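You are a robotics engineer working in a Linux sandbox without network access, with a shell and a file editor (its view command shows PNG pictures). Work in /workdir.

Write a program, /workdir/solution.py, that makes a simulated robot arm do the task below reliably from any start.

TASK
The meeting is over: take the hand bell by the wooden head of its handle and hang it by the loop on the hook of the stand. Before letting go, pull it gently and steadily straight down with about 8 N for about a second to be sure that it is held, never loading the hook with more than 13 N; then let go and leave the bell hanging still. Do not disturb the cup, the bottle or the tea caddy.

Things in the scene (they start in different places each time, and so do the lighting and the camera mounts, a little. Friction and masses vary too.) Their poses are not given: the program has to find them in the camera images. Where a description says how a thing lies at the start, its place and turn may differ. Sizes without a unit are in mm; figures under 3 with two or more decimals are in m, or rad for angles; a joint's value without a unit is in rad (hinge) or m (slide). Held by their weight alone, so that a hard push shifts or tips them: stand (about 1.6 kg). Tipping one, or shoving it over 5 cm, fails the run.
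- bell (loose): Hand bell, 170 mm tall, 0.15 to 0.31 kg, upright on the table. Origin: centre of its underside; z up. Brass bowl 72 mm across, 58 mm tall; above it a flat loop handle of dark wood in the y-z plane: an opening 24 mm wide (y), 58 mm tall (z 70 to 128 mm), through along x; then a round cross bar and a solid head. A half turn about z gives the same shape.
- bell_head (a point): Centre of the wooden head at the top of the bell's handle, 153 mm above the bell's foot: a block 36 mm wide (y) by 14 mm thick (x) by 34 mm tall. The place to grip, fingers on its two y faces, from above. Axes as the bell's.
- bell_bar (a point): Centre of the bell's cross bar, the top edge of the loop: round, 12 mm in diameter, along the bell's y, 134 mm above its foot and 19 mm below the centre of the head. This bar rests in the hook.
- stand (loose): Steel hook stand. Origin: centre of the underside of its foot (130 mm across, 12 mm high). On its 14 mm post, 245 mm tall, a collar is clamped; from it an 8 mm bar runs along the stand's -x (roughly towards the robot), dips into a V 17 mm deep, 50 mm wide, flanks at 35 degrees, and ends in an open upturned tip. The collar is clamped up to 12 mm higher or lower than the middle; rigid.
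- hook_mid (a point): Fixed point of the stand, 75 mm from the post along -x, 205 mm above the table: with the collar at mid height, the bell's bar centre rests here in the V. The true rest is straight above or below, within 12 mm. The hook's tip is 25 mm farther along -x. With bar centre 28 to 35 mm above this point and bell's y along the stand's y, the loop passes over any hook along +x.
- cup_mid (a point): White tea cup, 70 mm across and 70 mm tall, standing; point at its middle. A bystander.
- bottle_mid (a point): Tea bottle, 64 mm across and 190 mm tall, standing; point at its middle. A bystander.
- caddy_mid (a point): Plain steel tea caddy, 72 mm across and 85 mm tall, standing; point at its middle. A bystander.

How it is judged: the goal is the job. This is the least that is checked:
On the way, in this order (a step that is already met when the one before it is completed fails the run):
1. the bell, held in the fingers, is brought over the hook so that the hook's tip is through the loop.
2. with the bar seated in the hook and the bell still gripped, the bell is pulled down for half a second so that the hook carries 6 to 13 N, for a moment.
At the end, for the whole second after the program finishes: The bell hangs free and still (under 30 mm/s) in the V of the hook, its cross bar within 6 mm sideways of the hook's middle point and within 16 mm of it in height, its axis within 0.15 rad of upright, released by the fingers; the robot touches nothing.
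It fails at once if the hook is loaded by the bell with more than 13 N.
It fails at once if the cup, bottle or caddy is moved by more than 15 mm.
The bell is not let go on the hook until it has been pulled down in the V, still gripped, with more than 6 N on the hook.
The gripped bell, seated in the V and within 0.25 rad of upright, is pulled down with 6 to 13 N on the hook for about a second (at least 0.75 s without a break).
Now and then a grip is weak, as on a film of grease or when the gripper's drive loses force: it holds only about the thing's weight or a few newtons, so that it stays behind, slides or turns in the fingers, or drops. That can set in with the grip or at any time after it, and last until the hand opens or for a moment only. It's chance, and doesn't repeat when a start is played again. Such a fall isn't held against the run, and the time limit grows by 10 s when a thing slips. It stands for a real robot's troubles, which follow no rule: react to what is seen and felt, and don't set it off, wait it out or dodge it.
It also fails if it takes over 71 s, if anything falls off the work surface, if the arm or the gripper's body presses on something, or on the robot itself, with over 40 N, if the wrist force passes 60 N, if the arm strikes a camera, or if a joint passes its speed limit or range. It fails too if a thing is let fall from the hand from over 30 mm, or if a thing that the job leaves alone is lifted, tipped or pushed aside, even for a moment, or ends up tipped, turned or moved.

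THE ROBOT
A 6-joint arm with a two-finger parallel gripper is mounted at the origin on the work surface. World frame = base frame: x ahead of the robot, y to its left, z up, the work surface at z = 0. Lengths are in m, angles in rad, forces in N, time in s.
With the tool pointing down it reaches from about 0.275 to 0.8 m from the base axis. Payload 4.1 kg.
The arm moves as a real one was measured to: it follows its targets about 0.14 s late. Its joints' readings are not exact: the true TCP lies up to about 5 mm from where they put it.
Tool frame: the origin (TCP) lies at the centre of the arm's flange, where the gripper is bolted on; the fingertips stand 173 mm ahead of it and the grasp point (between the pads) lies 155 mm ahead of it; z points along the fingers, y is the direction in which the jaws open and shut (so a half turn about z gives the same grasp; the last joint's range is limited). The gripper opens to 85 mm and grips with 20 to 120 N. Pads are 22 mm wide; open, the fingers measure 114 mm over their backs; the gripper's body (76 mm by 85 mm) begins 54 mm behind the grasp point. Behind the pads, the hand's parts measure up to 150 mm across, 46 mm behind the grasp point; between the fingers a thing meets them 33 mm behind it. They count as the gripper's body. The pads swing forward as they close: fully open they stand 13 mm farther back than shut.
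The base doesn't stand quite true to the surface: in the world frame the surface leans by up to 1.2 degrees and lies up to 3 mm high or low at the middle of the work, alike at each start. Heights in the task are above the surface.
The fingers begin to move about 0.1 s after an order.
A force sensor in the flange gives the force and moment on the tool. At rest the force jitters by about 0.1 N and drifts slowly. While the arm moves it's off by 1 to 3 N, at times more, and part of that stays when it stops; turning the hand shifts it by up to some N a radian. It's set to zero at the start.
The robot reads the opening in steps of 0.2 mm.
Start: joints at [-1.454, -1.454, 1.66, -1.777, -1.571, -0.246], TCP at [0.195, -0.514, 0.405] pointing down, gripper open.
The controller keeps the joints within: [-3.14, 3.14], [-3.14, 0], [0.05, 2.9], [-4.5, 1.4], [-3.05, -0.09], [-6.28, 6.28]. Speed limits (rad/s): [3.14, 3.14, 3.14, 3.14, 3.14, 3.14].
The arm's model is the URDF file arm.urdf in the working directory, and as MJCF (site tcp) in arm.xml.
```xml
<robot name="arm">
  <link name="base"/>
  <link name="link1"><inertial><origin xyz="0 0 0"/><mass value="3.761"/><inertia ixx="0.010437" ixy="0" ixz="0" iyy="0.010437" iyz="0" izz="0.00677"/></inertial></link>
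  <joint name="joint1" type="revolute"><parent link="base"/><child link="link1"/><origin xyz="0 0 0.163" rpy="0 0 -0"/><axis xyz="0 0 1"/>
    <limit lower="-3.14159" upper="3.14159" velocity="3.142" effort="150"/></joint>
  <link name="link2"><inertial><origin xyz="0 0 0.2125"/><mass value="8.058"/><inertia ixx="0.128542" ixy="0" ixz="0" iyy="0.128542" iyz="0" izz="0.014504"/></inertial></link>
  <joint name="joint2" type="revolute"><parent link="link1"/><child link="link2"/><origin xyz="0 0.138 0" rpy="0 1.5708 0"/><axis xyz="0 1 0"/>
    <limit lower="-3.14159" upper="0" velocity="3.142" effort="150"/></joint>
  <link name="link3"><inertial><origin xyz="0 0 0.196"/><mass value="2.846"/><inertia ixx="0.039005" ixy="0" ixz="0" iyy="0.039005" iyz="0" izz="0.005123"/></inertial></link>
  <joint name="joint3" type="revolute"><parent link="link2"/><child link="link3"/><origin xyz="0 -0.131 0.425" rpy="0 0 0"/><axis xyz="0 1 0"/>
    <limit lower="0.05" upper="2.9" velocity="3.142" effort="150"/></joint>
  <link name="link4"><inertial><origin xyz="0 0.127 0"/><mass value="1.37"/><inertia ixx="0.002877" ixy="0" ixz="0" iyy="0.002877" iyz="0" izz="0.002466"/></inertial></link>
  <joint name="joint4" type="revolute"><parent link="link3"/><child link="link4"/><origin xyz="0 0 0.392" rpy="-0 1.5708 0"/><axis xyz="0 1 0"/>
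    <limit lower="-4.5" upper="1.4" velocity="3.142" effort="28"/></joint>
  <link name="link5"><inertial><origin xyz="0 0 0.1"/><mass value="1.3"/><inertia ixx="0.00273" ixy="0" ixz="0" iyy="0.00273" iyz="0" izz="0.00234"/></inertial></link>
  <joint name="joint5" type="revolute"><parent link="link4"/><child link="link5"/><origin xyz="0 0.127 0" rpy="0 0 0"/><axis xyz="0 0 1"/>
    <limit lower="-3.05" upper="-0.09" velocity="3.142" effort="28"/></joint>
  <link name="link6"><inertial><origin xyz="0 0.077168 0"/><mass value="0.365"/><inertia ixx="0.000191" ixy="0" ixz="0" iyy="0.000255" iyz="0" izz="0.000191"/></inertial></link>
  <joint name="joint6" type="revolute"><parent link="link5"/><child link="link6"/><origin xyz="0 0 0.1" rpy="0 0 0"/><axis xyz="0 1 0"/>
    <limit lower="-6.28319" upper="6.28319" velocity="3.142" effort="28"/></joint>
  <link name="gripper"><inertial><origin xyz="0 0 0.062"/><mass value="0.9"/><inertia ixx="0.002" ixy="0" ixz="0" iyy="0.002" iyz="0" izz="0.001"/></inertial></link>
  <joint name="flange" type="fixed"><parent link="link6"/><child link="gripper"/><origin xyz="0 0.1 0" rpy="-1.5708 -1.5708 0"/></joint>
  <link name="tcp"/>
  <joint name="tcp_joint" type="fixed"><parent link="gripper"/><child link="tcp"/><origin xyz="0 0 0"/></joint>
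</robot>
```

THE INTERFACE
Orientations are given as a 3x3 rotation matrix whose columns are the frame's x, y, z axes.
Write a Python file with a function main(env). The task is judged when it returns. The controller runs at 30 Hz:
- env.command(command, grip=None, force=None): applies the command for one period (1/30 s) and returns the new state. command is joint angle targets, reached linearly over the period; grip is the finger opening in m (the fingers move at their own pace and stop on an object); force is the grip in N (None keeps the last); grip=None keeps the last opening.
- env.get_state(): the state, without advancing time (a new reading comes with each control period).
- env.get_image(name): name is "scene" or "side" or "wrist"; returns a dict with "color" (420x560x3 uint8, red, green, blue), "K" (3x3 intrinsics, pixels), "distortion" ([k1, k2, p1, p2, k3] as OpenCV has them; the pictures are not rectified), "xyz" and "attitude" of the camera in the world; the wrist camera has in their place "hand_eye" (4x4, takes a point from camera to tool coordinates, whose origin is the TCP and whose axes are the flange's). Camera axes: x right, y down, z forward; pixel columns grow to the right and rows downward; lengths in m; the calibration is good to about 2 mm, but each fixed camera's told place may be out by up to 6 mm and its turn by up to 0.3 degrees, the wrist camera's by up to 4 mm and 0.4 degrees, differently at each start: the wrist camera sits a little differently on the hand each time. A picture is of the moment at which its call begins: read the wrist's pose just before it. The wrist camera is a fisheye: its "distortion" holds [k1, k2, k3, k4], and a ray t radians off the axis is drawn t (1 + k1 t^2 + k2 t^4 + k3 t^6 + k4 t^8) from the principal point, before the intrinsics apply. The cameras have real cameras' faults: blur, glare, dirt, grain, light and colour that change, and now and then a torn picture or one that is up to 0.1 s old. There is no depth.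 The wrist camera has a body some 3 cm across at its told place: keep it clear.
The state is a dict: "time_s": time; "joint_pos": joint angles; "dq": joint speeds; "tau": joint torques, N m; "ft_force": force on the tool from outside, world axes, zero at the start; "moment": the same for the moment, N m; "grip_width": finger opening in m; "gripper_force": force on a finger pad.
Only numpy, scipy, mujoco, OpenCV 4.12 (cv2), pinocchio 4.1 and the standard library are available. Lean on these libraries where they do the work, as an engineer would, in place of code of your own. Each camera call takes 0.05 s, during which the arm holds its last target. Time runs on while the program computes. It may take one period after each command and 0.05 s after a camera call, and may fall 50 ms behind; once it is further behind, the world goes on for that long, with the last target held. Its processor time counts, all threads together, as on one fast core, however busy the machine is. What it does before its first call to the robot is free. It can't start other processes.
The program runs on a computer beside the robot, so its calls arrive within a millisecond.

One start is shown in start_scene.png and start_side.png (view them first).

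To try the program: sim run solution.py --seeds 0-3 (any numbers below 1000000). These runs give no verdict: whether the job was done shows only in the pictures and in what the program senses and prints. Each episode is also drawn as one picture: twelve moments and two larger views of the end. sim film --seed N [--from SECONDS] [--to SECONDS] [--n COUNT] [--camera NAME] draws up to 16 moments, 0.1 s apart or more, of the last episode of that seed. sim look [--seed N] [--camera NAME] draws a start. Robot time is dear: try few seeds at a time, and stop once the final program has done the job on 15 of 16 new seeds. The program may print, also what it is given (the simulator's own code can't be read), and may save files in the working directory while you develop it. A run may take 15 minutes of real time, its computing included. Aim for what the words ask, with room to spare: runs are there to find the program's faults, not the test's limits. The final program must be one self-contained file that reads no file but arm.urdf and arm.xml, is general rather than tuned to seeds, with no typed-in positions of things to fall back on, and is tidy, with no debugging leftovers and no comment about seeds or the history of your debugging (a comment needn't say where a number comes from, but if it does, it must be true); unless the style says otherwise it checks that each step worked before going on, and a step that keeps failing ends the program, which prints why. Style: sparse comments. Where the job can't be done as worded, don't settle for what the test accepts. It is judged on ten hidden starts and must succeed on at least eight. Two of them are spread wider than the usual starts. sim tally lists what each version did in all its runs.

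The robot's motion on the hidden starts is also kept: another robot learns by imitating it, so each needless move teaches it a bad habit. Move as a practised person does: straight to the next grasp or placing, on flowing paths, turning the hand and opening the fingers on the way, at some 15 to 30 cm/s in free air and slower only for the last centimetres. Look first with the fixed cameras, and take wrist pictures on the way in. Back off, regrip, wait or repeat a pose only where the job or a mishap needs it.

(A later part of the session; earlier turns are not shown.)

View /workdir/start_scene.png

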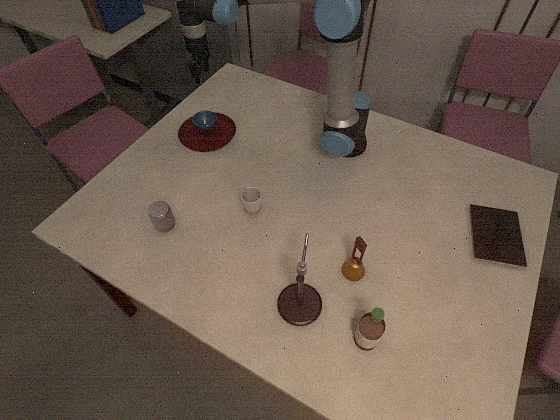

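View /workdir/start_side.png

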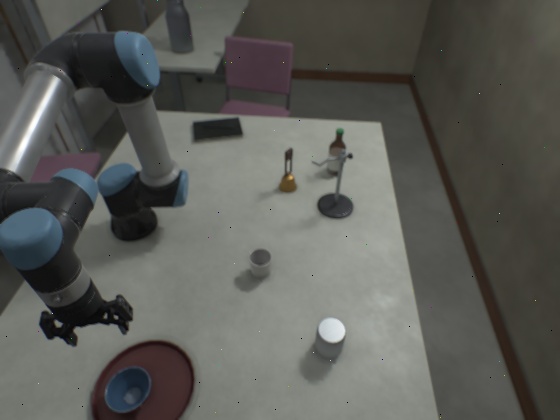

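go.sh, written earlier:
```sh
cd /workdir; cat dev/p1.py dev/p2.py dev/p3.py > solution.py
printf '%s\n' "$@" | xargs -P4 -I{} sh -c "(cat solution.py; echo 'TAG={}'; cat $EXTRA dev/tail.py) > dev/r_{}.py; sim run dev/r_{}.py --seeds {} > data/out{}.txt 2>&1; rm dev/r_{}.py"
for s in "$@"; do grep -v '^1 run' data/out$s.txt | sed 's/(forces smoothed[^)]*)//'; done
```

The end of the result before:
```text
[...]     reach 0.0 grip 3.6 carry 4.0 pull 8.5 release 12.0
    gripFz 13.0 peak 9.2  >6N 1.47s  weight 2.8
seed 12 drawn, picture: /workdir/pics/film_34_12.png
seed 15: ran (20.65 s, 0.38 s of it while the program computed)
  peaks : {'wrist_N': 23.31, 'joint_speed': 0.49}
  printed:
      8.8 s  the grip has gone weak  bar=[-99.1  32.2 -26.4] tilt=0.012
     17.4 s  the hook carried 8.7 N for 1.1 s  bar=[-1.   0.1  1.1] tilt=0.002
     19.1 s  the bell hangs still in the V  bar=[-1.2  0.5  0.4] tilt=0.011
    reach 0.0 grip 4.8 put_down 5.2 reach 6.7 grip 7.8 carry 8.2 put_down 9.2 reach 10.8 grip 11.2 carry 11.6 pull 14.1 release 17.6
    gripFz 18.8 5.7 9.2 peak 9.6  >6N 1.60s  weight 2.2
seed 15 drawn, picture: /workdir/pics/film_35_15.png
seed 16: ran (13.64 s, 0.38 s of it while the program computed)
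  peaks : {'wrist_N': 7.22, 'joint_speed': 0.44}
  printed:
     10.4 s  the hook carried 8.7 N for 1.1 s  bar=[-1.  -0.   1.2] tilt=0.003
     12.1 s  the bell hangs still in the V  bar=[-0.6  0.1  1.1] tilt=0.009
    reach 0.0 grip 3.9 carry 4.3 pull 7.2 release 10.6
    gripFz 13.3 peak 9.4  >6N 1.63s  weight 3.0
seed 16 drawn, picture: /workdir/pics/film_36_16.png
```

```bash
cd /workdir; python dev/show.py 8 4.85 5.4; echo; python dev/show.py 15 4.7 11.7 3; python - <<'E'
import pickle,numpy as np
np.set_printoptions(precision=3,suppress=True)
L=pickle.load(open('data/run15.pkl','rb'));print(np.array(L['by']))
for x,_,s,o in L['steps'][90:260:10]: print('%.1f'%s['time_s'],x)
E
python dev/show.py 15 | grep stand | tail -1
```

View /workdir/pics/film_35_15.png

```text
4.88 [421.3 171.2] 151.34 151.58 [10.3 -0.1  0.1] [ 0.1 -0.1 -0.6] 60.5 0
4.91 [421.3 171.2] 151.34 151.48 [10.6 -0.4  0.2] [ 0.1 -0.1 -0.6] 55.8 0
4.94 [421.3 171.2] 151.34 151.42 [10.4 -0.3  0.1] [ 0.1 -0.1 -0.6] 50.8 0
4.97 [421.3 171.2] 151.34 151.39 [10.4  0.0  0.2] [ 0.1 -0.1 -0.6] 45.8 0
5.01 [421.3 171.2] 151.34 151.37 [10.3 -0.1  0.1] [ 0.1 -0.1 -0.6] 40.8 0
5.04 [421.3 171.2] 151.34 151.61 [ 6.5 -0.5 19.6] [ 0.6  5.8 -0.6] 36.4 56
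5.08 [421.3 171.2] 151.34 151.96 [ 8.7 -0.1  9.4] [ 2.3  2.3 -0.3] 35.6 69
5.11 [421.3 171.2] 151.34 151.93 [ 8.9 -0.4  9.9] [ 2.0  2.1 -0.3] 35.6 69
5.14 [421.3 171.2] 151.34 151.95 [ 9.3 -0.5 10.1] [ 2.0  2.1 -0.3] 35.6 69
5.17 [421.3 171.2] 151.39 151.97 [ 9.2 -0.5 10.1] [ 2.1  2.0 -0.3] 35.6 69
5.21 [421.3 171.2] 151.60 151.98 [ 9.1 -0.7  9.6] [ 2.1  2.0 -0.3] 35.6 69
5.24 [421.3 171.2] 152.11 152.00 [ 9.7 -0.0  8.8] [ 2.1  1.6 -0.4] 35.6 69
5.28 [421.3 171.2] 153.03 152.02 [10.0  0.1  5.9] [ 2.3  0.6 -0.5] 35.6 69
5.31 [421.3 171.2] 154.38 152.09 [10.5  0.3  1.0] [ 2.0 -0.7 -0.6] 35.6 70
5.34 [421.3 171.2] 156.23 152.27 [ 9.8 -0.7 -2.3] [-0.0  0.1 -0.5] 35.6 70
5.38 [421.4 171.1] 158.73 152.82 [ 9.2 -1.0 -3.3] [ 0.1 -0.0 -0.5] 35.6 70

4.77 [452.9 164.0] 152.70 155.97 [ 0.1  1.0 -0.7] [-0.1  3.3  0.0] 64.0 0
4.87 [452.9 164.0] 152.63 153.57 [ 0.3  0.8 -0.6] [-0.1  3.2  0.0] 64.0 0
4.97 [452.9 164.0] 152.63 152.83 [0.5 0.9 0.2] [0.0 3.2 0.0] 60.5 0
5.07 [452.9 164.0] 152.63 152.70 [0.4 0.6 0.2] [0.0 3.2 0.0] 45.8 0
5.17 [452.9 164.0] 152.63 153.17 [-0.0 -0.9  9.8] [-5.7 -0.3 -1.1] 35.4 69
5.27 [452.9 164.0] 152.65 153.19 [-0.4 -0.4  9.0] [-4.9  0.0 -1.0] 35.1 69
5.42 [452.8 164.7] 154.67 153.27 [ 0.1 -0.0  4.7] [-2.6  1.6 -0.4] 35.1 70
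5.52 [451.9 168.7] 159.76 154.31 [ 0.8  0.0 -3.1] [-0.1  4.3 -0.1] 35.1 70
5.67 [448.0 180.9] 163.96 160.21 [-0.2  0.0 -3.8] [-0.1  4.9 -0.0] 35.1 70
5.77 [445.0 189.9] 163.83 162.72 [ 1.5 -0.0 -2.8] [-0.0  4.3 -0.1] 35.1 70
5.92 [442.3 198.4] 161.27 162.99 [ 0.7 -0.3 -3.1] [-0.2  5.5 -0.2] 35.1 70
6.02 [441.1 201.9] 157.57 161.51 [-0.6  0.1 -2.8] [-0.1  4.8 -0.1] 35.1 70
6.12 [440.8 202.9] 154.67 158.47 [ 0.5 -0.2 -2.0] [-0.0  4.9 -0.1] 35.1 70
6.22 [440.8 202.9] 154.20 155.65 [-0.1  0.7 -1.8] [-0.1  4.8 -0.0] 35.1 70
6.32 [440.8 202.9] 153.20 154.41 [ 0.3  0.1 -1.9] [ 0.0  4.6 -0.1] 35.1 70
6.42 [440.8 202.9] 152.20 153.64 [ 1.8 -1.5  9.6] [-5.0 -2.5 -0.6] 35.1 71
6.52 [440.8 202.9] 152.20 153.11 [ 0.6  0.7 -0.5] [-0.1  3.7 -0.1] 38.6 0
6.62 [440.8 202.9] 152.20 152.34 [0.4 0.8 0.1] [-0.0  3.5 -0.1] 53.3 0
6.72 [440.8 202.9] 152.20 152.22 [0.8 0.2 0.2] [-0.0  3.4 -0.1] 64.0 0
6.92 [440.8 202.9] 152.27 152.20 [0.6 0.3 0.4] [ 0.0  3.4 -0.1] 64.0 0
7.02 [440.8 202.6] 152.76 152.25 [-0.1  0.2  0.5] [-0.0  3.6 -0.1] 64.0 0
7.12 [440.9 202.2] 153.25 152.46 [-0.1  0.8 -0.1] [-0.0  3.5 -0.1] 64.0 0
7.22 [441.1 201.8] 153.80 152.82 [ 0.6  0.4 -0.6] [ 0.1  2.9 -0.1] 64.0 0
7.32 [441.2 201.4] 154.26 153.28 [ 1.0 -0.6  0.5] [ 0.1  2.0 -0.0] 64.0 0
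7.42 [441.3 201.1] 154.62 153.80 [ 0.3  0.8 -0.3] [ 0.0  1.4 -0.0] 64.0 0
7.52 [441.4 200.9] 154.90 154.32 [0.2 0.4 0.1] [ 0.0  0.8 -0.0] 64.0 0
7.62 [441.4 200.7] 155.11 154.66 [0.7 0.5 0.5] [0.0 0.3 0.0] 64.0 0
7.72 [441.4 200.7] 155.19 154.97 [0.7 0.0 0.2] [ 0.1  0.1 -0.0] 64.0 0
7.82 [441.4 200.7] 155.19 155.11 [0.4 0.3 0.4] [ 0.0 -0.2  0.0] 64.0 0
7.92 [441.4 200.7] 155.19 155.17 [0.7 0.8 0.8] [-0.0 -0.1  0.1] 64.0 0
8.02 [441.4 200.7] 155.19 155.19 [ 0.0  0.2 -0.1] [ 0.1 -0.0 -0.0] 50.8 0
8.12 [441.4 200.7] 155.19 155.23 [-0.0  1.4  6.2] [ 1.1 -0.0  0.0] 35.9 19
8.22 [441.4 200.7] 155.19 155.47 [0.1 1.0 3.6] [ 0.5 -0.1  0.0] 35.1 69
8.32 [441.4 200.7] 155.96 155.46 [0.4 0.9 2.3] [ 1.0 -0.1  0.0] 35.1 69
8.42 [441.4 200.7] 160.06 155.88 [ 0.6 -0.2 -2.3] [-0.0 -0.1 -0.0] 35.1 69
8.52 [441.4 200.5] 169.95 159.14 [ 0.8  0.6 -2.5] [-0.0 -0.0  0.0] 35.1 69
8.67 [441.0 199.4] 193.08 174.06 [-0.7  0.1 -1.5] [ 0.4 -0.1  0.0] 35.1 69
8.77 [441.7 197.7] 210.31 187.85 [ 0.7 -0.4 -1.7] [-0.3 -0.1  0.0] 34.9 68
8.87 [441.5 195.1] 220.42 204.09 [ 0.3 -0.4 -1.0] [-0.1  0.1  0.0] 34.9 73
8.97 [441.0 193.5] 224.74 215.90 [-0.5 -0.3 -0.9] [ 0.1 -0.2  0.0] 34.9 73
9.07 [440.9 193.3] 225.22 222.19 [ 0.3 -0.7 -1.7] [ 0.0 -0.3 -0.0] 34.9 73
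9.17 [440.9 193.3] 225.22 224.36 [-0.2  0.0 -2.2] [ 0.1 -0.1 -0.0] 34.9 73
9.37 [440.0 193.3] 224.63 224.92 [-0.8 -0.3 -2.3] [ 0.1 -0.1 -0.0] 34.9 73
9.47 [435.4 193.2] 221.56 224.43 [-0.3 -0.3 -1.7] [ 0.5 -0.4 -0.0] 34.9 73
9.57 [426.0 193.3] 213.19 221.80 [-0.0 -0.3 -1.6] [ 0.7 -0.5  0.0] 34.9 73
9.72 [412.9 193.3] 197.32 210.73 [ 0.7 -0.5 -0.7] [ 0.6 -0.3 -0.1] 34.9 73
9.87 [405.6 193.3] 183.38 195.23 [-1.8 -0.6 -2.4] [-0.7  0.5 -0.1] 34.9 73
9.97 [403.0 193.2] 175.03 186.46 [-0.5  0.3 -0.9] [ 0.1 -0.0 -0.1] 34.9 73
10.12 [401.5 193.2] 166.27 174.40 [-1.0 -0.8 -0.5] [ 0.0 -0.1  0.0] 34.9 73
10.22 [401.1 193.2] 161.33 168.31 [-0.4 -0.7 -1.0] [ 0.1 -0.1  0.0] 34.9 73
10.32 [401.1 193.2] 158.99 163.10 [-0.5 -0.9 -2.0] [ 0.2 -0.0 -0.1] 34.9 73
10.42 [401.0 193.2] 158.77 160.52 [ 1.7 -3.3 17.6] [-7.3 -2.5  0.5] 34.9 75
10.52 [401.0 193.2] 158.77 160.37 [ 2.3 -5.0 25.8] [-10.9  -1.8   0.6] 34.9 76
10.62 [401.0 193.2] 158.77 159.03 [-0.2 -0.5  0.4] [ 0.1 -0.0 -0.0] 48.1 0
10.72 [401.0 193.2] 158.77 158.80 [-0.3 -0.4  0.4] [ 0.1 -0.0 -0.0] 62.5 0
10.87 [401.1 193.1] 158.57 158.77 [-0.5 -0.7  0.6] [ 0.2  0.0 -0.0] 64.0 0
11.02 [402.2 192.6] 156.59 158.44 [-0.9 -0.6  0.7] [ 0.2 -0.0 -0.0] 64.0 0
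11.12 [402.8 192.3] 155.38 157.12 [-0.7 -0.8  0.9] [ 0.3 -0.1 -0.1] 64.0 0
11.22 [402.8 192.3] 155.32 155.88 [-0.5 -0.8  1.1] [ 0.3 -0.2 -0.1] 64.0 0
11.32 [402.8 192.3] 155.32 155.45 [ 0.1 -0.7  1.0] [ 0.3 -0.2 -0.1] 60.5 0
11.42 [402.8 192.3] 155.32 155.35 [ 0.2 -0.8  1.1] [ 0.3 -0.2 -0.1] 45.8 0
11.52 [402.8 192.3] 155.32 155.61 [0.0 0.1 3.6] [ 0.5 -0.1 -0.1] 35.1 71
11.62 [402.8 192.3] 155.37 155.57 [-0.1 -0.3  4.4] [ 0.1  0.1 -0.1] 35.1 71
[[ 0.585  0.345  0.034 -1.     0.15 ]
 [ 0.585  0.345  0.02  -1.     0.19 ]
 [ 0.64  -0.317  0.042 -1.     0.085]
 [ 0.46  -0.184  0.042 -1.     0.085]
 [ 0.634 -0.325  0.042 -1.     0.085]
 [ 0.587  0.411  0.042 -1.     0.085]
 [ 0.211 -0.53   0.042 -1.     0.085]]
3.8 [ 0.444  0.186  0.234 -1.413 -0.343]
4.2 [ 0.451  0.176  0.185 -1.422 -0.342]
4.6 [ 0.453  0.165  0.155 -1.419 -0.34 ]
5.0 [ 0.453  0.164  0.153 -1.419 -0.34 ]
5.3 [ 0.453  0.164  0.153 -1.419 -0.34 ]
5.7 [ 0.446  0.187  0.164 -1.419 -0.347]
6.1 [ 0.441  0.203  0.155 -1.419 -0.352]
6.5 [ 0.441  0.203  0.152 -1.419 -0.352]
6.8 [ 0.441  0.203  0.152 -1.419 -0.351]
7.2 [ 0.441  0.202  0.154 -1.426 -0.178]
7.5 [ 0.441  0.201  0.155 -1.431 -0.016]
7.9 [ 0.441  0.201  0.155 -1.432  0.014]
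8.2 [ 0.441  0.201  0.155 -1.432  0.014]
8.6 [ 0.441  0.2    0.175 -1.419  0.014]
8.9 [ 0.441  0.194  0.224 -1.099  0.012]
9.4 [ 0.44   0.193  0.225 -1.075  0.012]
9.8 [ 0.411  0.193  0.194 -1.075  0.002]
13.65 stand q=0.98 v=54 age=-0.003 [95.0  0.2] [523.2 133.9 203.9] 2.4 -0.354
```

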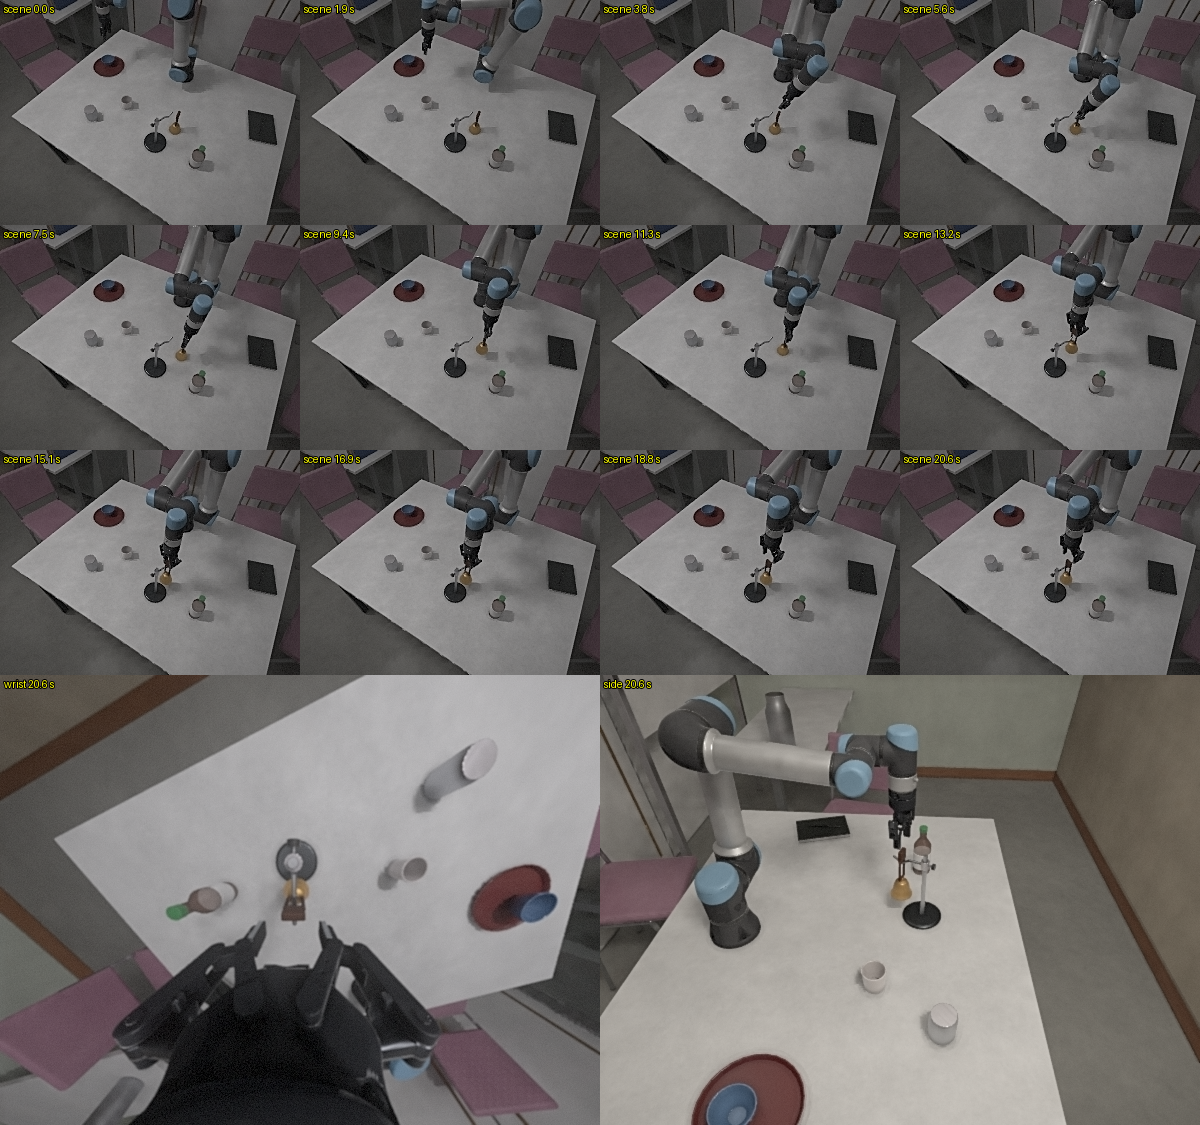

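```bash
cd /workdir; cat > dev/ed.py <<'E'
def ed(fn,*pairs):
    s=open(fn).read()
    for a,b in zip(pairs[::2],pairs[1::2]):
        assert s.count(a)==1,(s.count(a),a)
        s=s.replace(a,b)
    open(fn,'w').write(s)
E
PYTHONPATH=dev python - <<'E'
from ed import ed
ed('dev/p1.py',"GRIP_FORCE, OPEN, HEAD_WIDTH = 70, 0.064, 0.036","TOUCH_FORCE, GRIP_FORCE = 20, 70\nOPEN, HEAD_WIDTH = 0.064, 0.036")
ed('dev/p2.py',"        self.opening = None\n","        self.opening, self.force = None, GRIP_FORCE\n",
"self.opening, GRIP_FORCE)\n","self.opening, self.force)\n        self.force = min(self.force + 100 * DT, GRIP_FORCE)\n",
'''def route(before, after, body, cylinders):
    """The via pose between two runs of controls that gives a short path with room to spare."""
    a, b = before[-1], after[0]
    sideways = turn(heading(b - a) * UP) @ Y
    middle = np.r_[(a + b)[:3] / 2, 0.35 * a[3:] + 0.65 * b[3:]]
    vias = [middle + shift(s * sideways + h * UP) for s in (0, -0.04, 0.04, -0.09, 0.09, -0.16, 0.16)
            for h in (0, 0.04, 0.1)]
    return min(vias, key=lambda via: path_cost([*before, via, *after], body, cylinders))
''','''def route(start, rise, after, body, cylinders):
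    """Controls that lead from the start, rising first, to the given ones: a short way with room to spare."""
    def cost(controls):
        return path_cost([start, *controls, *after], body, cylinders)

    def through(lift, side=0, height=0):
        a, b = [start, *lift][-1], after[0]
        middle = np.r_[(a + b)[:3] / 2, 0.35 * a[3:] + 0.65 * b[3:]]
        return [*lift, middle + shift(turn(heading(b - a) * UP) @ [0, side, height])]

    lift = [start + shift(rise * UP)] if rise else []
    if lift and crowding(curve([start, *lift], 4)[1:], body, cylinders).max() > 0.5:
        lifts = [[lift[0] + shift(turn(yaw * UP) @ [0.05, 0, -drop * rise])]
                 for yaw in np.arange(8) * np.pi / 4 for drop in (0, 0.7)]
        lift = min([lift, *lifts], key=lambda option: cost(through(option)))
    return min((through(lift, side, height) for side in (0, -0.04, 0.04, -0.09, 0.09, -0.16, 0.16)
                for height in (0, 0.04, 0.1)), key=cost)
''')
ed('dev/p3.py',
'''            rise = [arm.target + shift(0.08 * UP)] if arm.target[2] < 0.22 else []
''','''            rise = 0.08 if arm.target[2] < 0.22 else 0
''',"[*rise, route([arm.target, *rise], descent,","[*route(arm.target, rise, descent,",
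"        self.regrip = slant != 0\n",'''        R, head = self.bell()
        self.regrip = not self.threaded() and (R[2, 2] < 0.9 or not -0.8 < slant < 0.4)
        if self.table is None:
            self.table = head[2] - HEAD_HEIGHT
''',"self.bystanders = self.gripped_at = None","self.bystanders = self.table = self.gripped_at = None",
"self.scene.poses[\"stand\"][1][2] + 0.005)\n        return np.array([x, y, max(z, table + 0.022), yaw, pitch])","XX",
"        table = min(p[2] - 0.01, XX","        return np.array([x, y, max(z, (self.table or 0) + 0.024), yaw, pitch])",
'''        if self.threaded():   # closing swings the pads down, so close softly and rise with it
            for opening in np.linspace(HEAD_WIDTH + 0.008, HEAD_WIDTH - 0.002, 15):
                arm.opening = opening
                arm.target[2] += CREEP * DT
                arm.step()
            arm.retarget(arm.target + shift(0.002 * UP))
        arm.opening = 0.0
        widths = []
        while len(widths) < 9 or (np.ptp(widths[-3:]) > 0.0005 and len(widths) < 45):
''','''        # Squeezing swings the pads down: touch softly, and let the force grow as the bell is lifted.
        if self.threaded():
            for opening in np.linspace(HEAD_WIDTH + 0.008, HEAD_WIDTH - 0.003, 15):
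                arm.opening, arm.force = opening, TOUCH_FORCE
                arm.step()
        widths = []
        while len(widths) < 9 or (np.ptp(widths[-3:]) > 0.0005 and len(widths) < 45):
            arm.opening, arm.force = 0.0, TOUCH_FORCE
''',"< 0.5 * GRIP_FORCE for","< 0.4 * self.arm.force for",
"        lift = arm.target + shift(0.06 * UP)\n","",
"via = route([arm.target, lift], lane[:2],","way = route(arm.target, 0.06, lane[:2],","[lift, via, lane[0],","[*way, lane[0],",
'''        across = turn(self.arm.target[3] * UP) @ Y
        return np.array([state["ft_force"][2], -state["moment"] @ across / (REACH - BAR[2])])
''','''        (r, t), level = self.scene.poses["bell"], turn(self.arm.target[3] * UP)
        lever = attitude(self.arm.target) @ (t + r @ BAR) @ level
        load = state["ft_force"][2]
        return np.array([load, (state["moment"] @ level[:, 1] + lever[0] * load) / lever[2]])
''',"arm.move([arm.target + shift(0.055 * UP)], arrival=CRUISE)","arm.move([arm.target - shift(0.055 * attitude(arm.target)[:, 2])], arrival=CRUISE)",
'scene.poses["stand"][1][2] + 0.004]','self.table + 0.005]',"        for _ in range(16):\n            if arm.state","        for _ in range(36):\n            if arm.state","0.015 * DT","0.012 * DT")
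E
cat > dev/inj.py <<'E'
_INJ={20:('carry',.25),21:('carry',.16),22:('carry',.09),23:('carry',.058),24:('carry',.03),25:('pull',1),26:('carry',.2),27:('carry',.12),28:('carry',.3),29:('carry',.07)}
_st0=Arm.step;_n=[0]
def _st(self):
    ph,d=_INJ.get(TAG,('',0))
    if _n[0]==0 and PHASE==ph and self.distance_left()<d: _n[0]=1;print('inject %.2f'%self.state['time_s'])
    if 0<_n[0]<7:
        _n[0]+=1;o=self.opening;self.opening=.041;_st0(self);self.opening=o
    else:_st0(self)
Arm.step=_st
E
sed -i 's/cat $EXTRA dev/cat $EXTRA dev/' dev/go.sh; EXTRA=dev/inj.py bash dev/go.sh 15 20 21 22 23 24 25
```

```text
seed 15: ran (15.47 s, 0.42 s of it while the program computed)
  peaks : {'wrist_N': 6.98, 'joint_speed': 0.63}
  printed:
     11.8 s  the hook carried 8.5 N for 1.1 s  bar=[-1.1  0.1 -0.8] tilt=0.004
     14.0 s  the bell hangs still in the V  bar=[-1.3  0.2 -1.9] tilt=0.009
    reach 0.0 grip 4.9 carry 5.2 pull 7.9 release 12.1
    gripFz 5.0 peak 9.1  >6N 1.57s  weight 2.2
seed 15 drawn, picture: /workdir/pics/film_40_15.png
seed 20: ran (17.15 s, 0.62 s of it while the program computed)
  peaks : {'wrist_N': 6.99, 'joint_speed': 0.44}
  printed:
    inject 4.81
      5.0 s  the grip has gone weak  bar=[-157.7 -127.8    9.2] tilt=0.004
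     13.9 s  the hook carried 8.4 N for 1.1 s  bar=[-0.5 -0.1  0.6] tilt=0.002
     15.7 s  the bell hangs still in the V  bar=[-0.3 -0.   0.6] tilt=0.014
    reach 0.0 grip 3.3 carry 3.7 find_again 5.5 reach 5.9 grip 7.7 carry 8.1 pull 10.8 release 14.2
    gripFz 4.7 5.9 peak 9.1  >6N 1.47s  weight 1.9
seed 20 drawn, picture: /workdir/pics/film_39_20.png
seed 21: ran (18.34 s, 7.84 s of it while the program computed)
  peaks : {'wrist_N': 4.52, 'joint_speed': 0.58}
  printed:
    inject 6.00
      6.2 s  the grip has gone weak  bar=[-104.5   51.2    3.7] tilt=0.005
     15.3 s  giving up: the bell cannot be found again  bar=[-101.9   22.8   17.2] tilt=0.004
    reach 0.0 grip 4.8 carry 5.2 find_again 6.7
    gripFz 4.7
seed 21 drawn, picture: /workdir/pics/film_37_21.png
seed 22: ran (50.03 s, 12.08 s of it while the program computed)
  peaks : {'wrist_N': 3.72, 'joint_speed': 0.6}
  printed:
    inject 5.92
      6.1 s  the grip has gone weak  bar=[-70.6  -0.9  27.3] tilt=0.003
     11.9 s  the fingers did not close on the head  bar=[-184.4 -147.6 -189.3] tilt=1.724
     18.3 s  the fingers did not close on the head  bar=[-188.1 -144.2 -190.7] tilt=1.737
     24.7 s  the fingers did not close on the head  bar=[-192.  -141.2 -191.3] tilt=1.742
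     30.6 s  the fingers did not close on the head  bar=[-194.6 -136.7 -190.9] tilt=1.738
     36.5 s  the fingers did not close on the head  bar=[-198.2 -133.4 -190.6] tilt=1.737
     46.9 s  giving up: the bell cannot be found again  bar=[-198.2 -133.4 -190.6] tilt=1.737
    reach 0.0 grip 3.8 carry 4.2 find_again 6.7 reach 7.1 grip 11.5 find_again 12.3 reach 13.9 grip 17.9 find_again 18.6 reach 20.3 grip 24.3 find_again 25.0 reach 26.7 grip 30.2 find_again 31.0 reach 32.6 grip 36.1 find_again 36.9
    gripFz 4.1 3.1 2.4 2.6 2.8 1.3
seed 22 drawn, picture: /workdir/pics/film_38_22.png
seed 23: ran (20.8 s, 0.58 s of it while the program computed)
  peaks : {'wrist_N': 6.73, 'joint_speed': 0.54}
  printed:
    inject 6.89
      7.6 s  the grip has gone weak  bar=[-46.5  -1.1  26.7] tilt=0.002
     17.5 s  the hook carried 7.7 N for 1.1 s  bar=[-0.7  0.1 -0.8] tilt=0.002
     19.3 s  the bell hangs still in the V  bar=[-1.5  0.2 -1.6] tilt=0.009
    reach 0.0 grip 4.0 carry 4.3 find_again 8.2 reach 8.6 grip 10.9 carry 11.2 pull 14.3 release 17.8
    gripFz 4.5 3.9 peak 8.5  >6N 1.77s  weight 2.4
seed 23 drawn, picture: /workdir/pics/film_41_23.png
seed 24: ran (23.07 s, 0.61 s of it while the program computed)
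  peaks : {'wrist_N': 7.82, 'joint_speed': 0.43}
  printed:
    inject 6.80
      7.5 s  the grip has gone weak  bar=[-50.   -5.4  25.7] tilt=0.000
     19.8 s  the hook carried 8.7 N for 1.1 s  bar=[ 0.6 -0.1 -0.8] tilt=0.003
     21.6 s  the bell hangs still in the V  bar=[-0.7 -0.3 -0.8] tilt=0.018
    reach 0.0 grip 4.7 carry 5.1 find_again 8.1 reach 8.5 grip 10.9 carry 11.2 pull 13.8 release 20.1
    gripFz 3.2 3.1 peak 9.3  >6N 3.33s  weight 2.5
seed 24 drawn, picture: /workdir/pics/film_42_24.png
seed 25: ran (14.62 s, 0.38 s of it while the program computed)
  peaks : {'wrist_N': 7.39, 'joint_speed': 0.55}
  printed:
    inject 9.30
     11.3 s  the hook carried 8.1 N for 1.1 s  bar=[0.3 0.  0.7] tilt=0.003
     13.1 s  the bell hangs still in the V  bar=[-0.   0.3 -0.4] tilt=0.016
    reach 0.0 grip 4.7 carry 5.0 pull 8.8 release 11.6
    gripFz 5.0 peak 10.9  >6N 1.87s  weight 2.5
seed 25 drawn, picture: /workdir/pics/film_43_25.png
```

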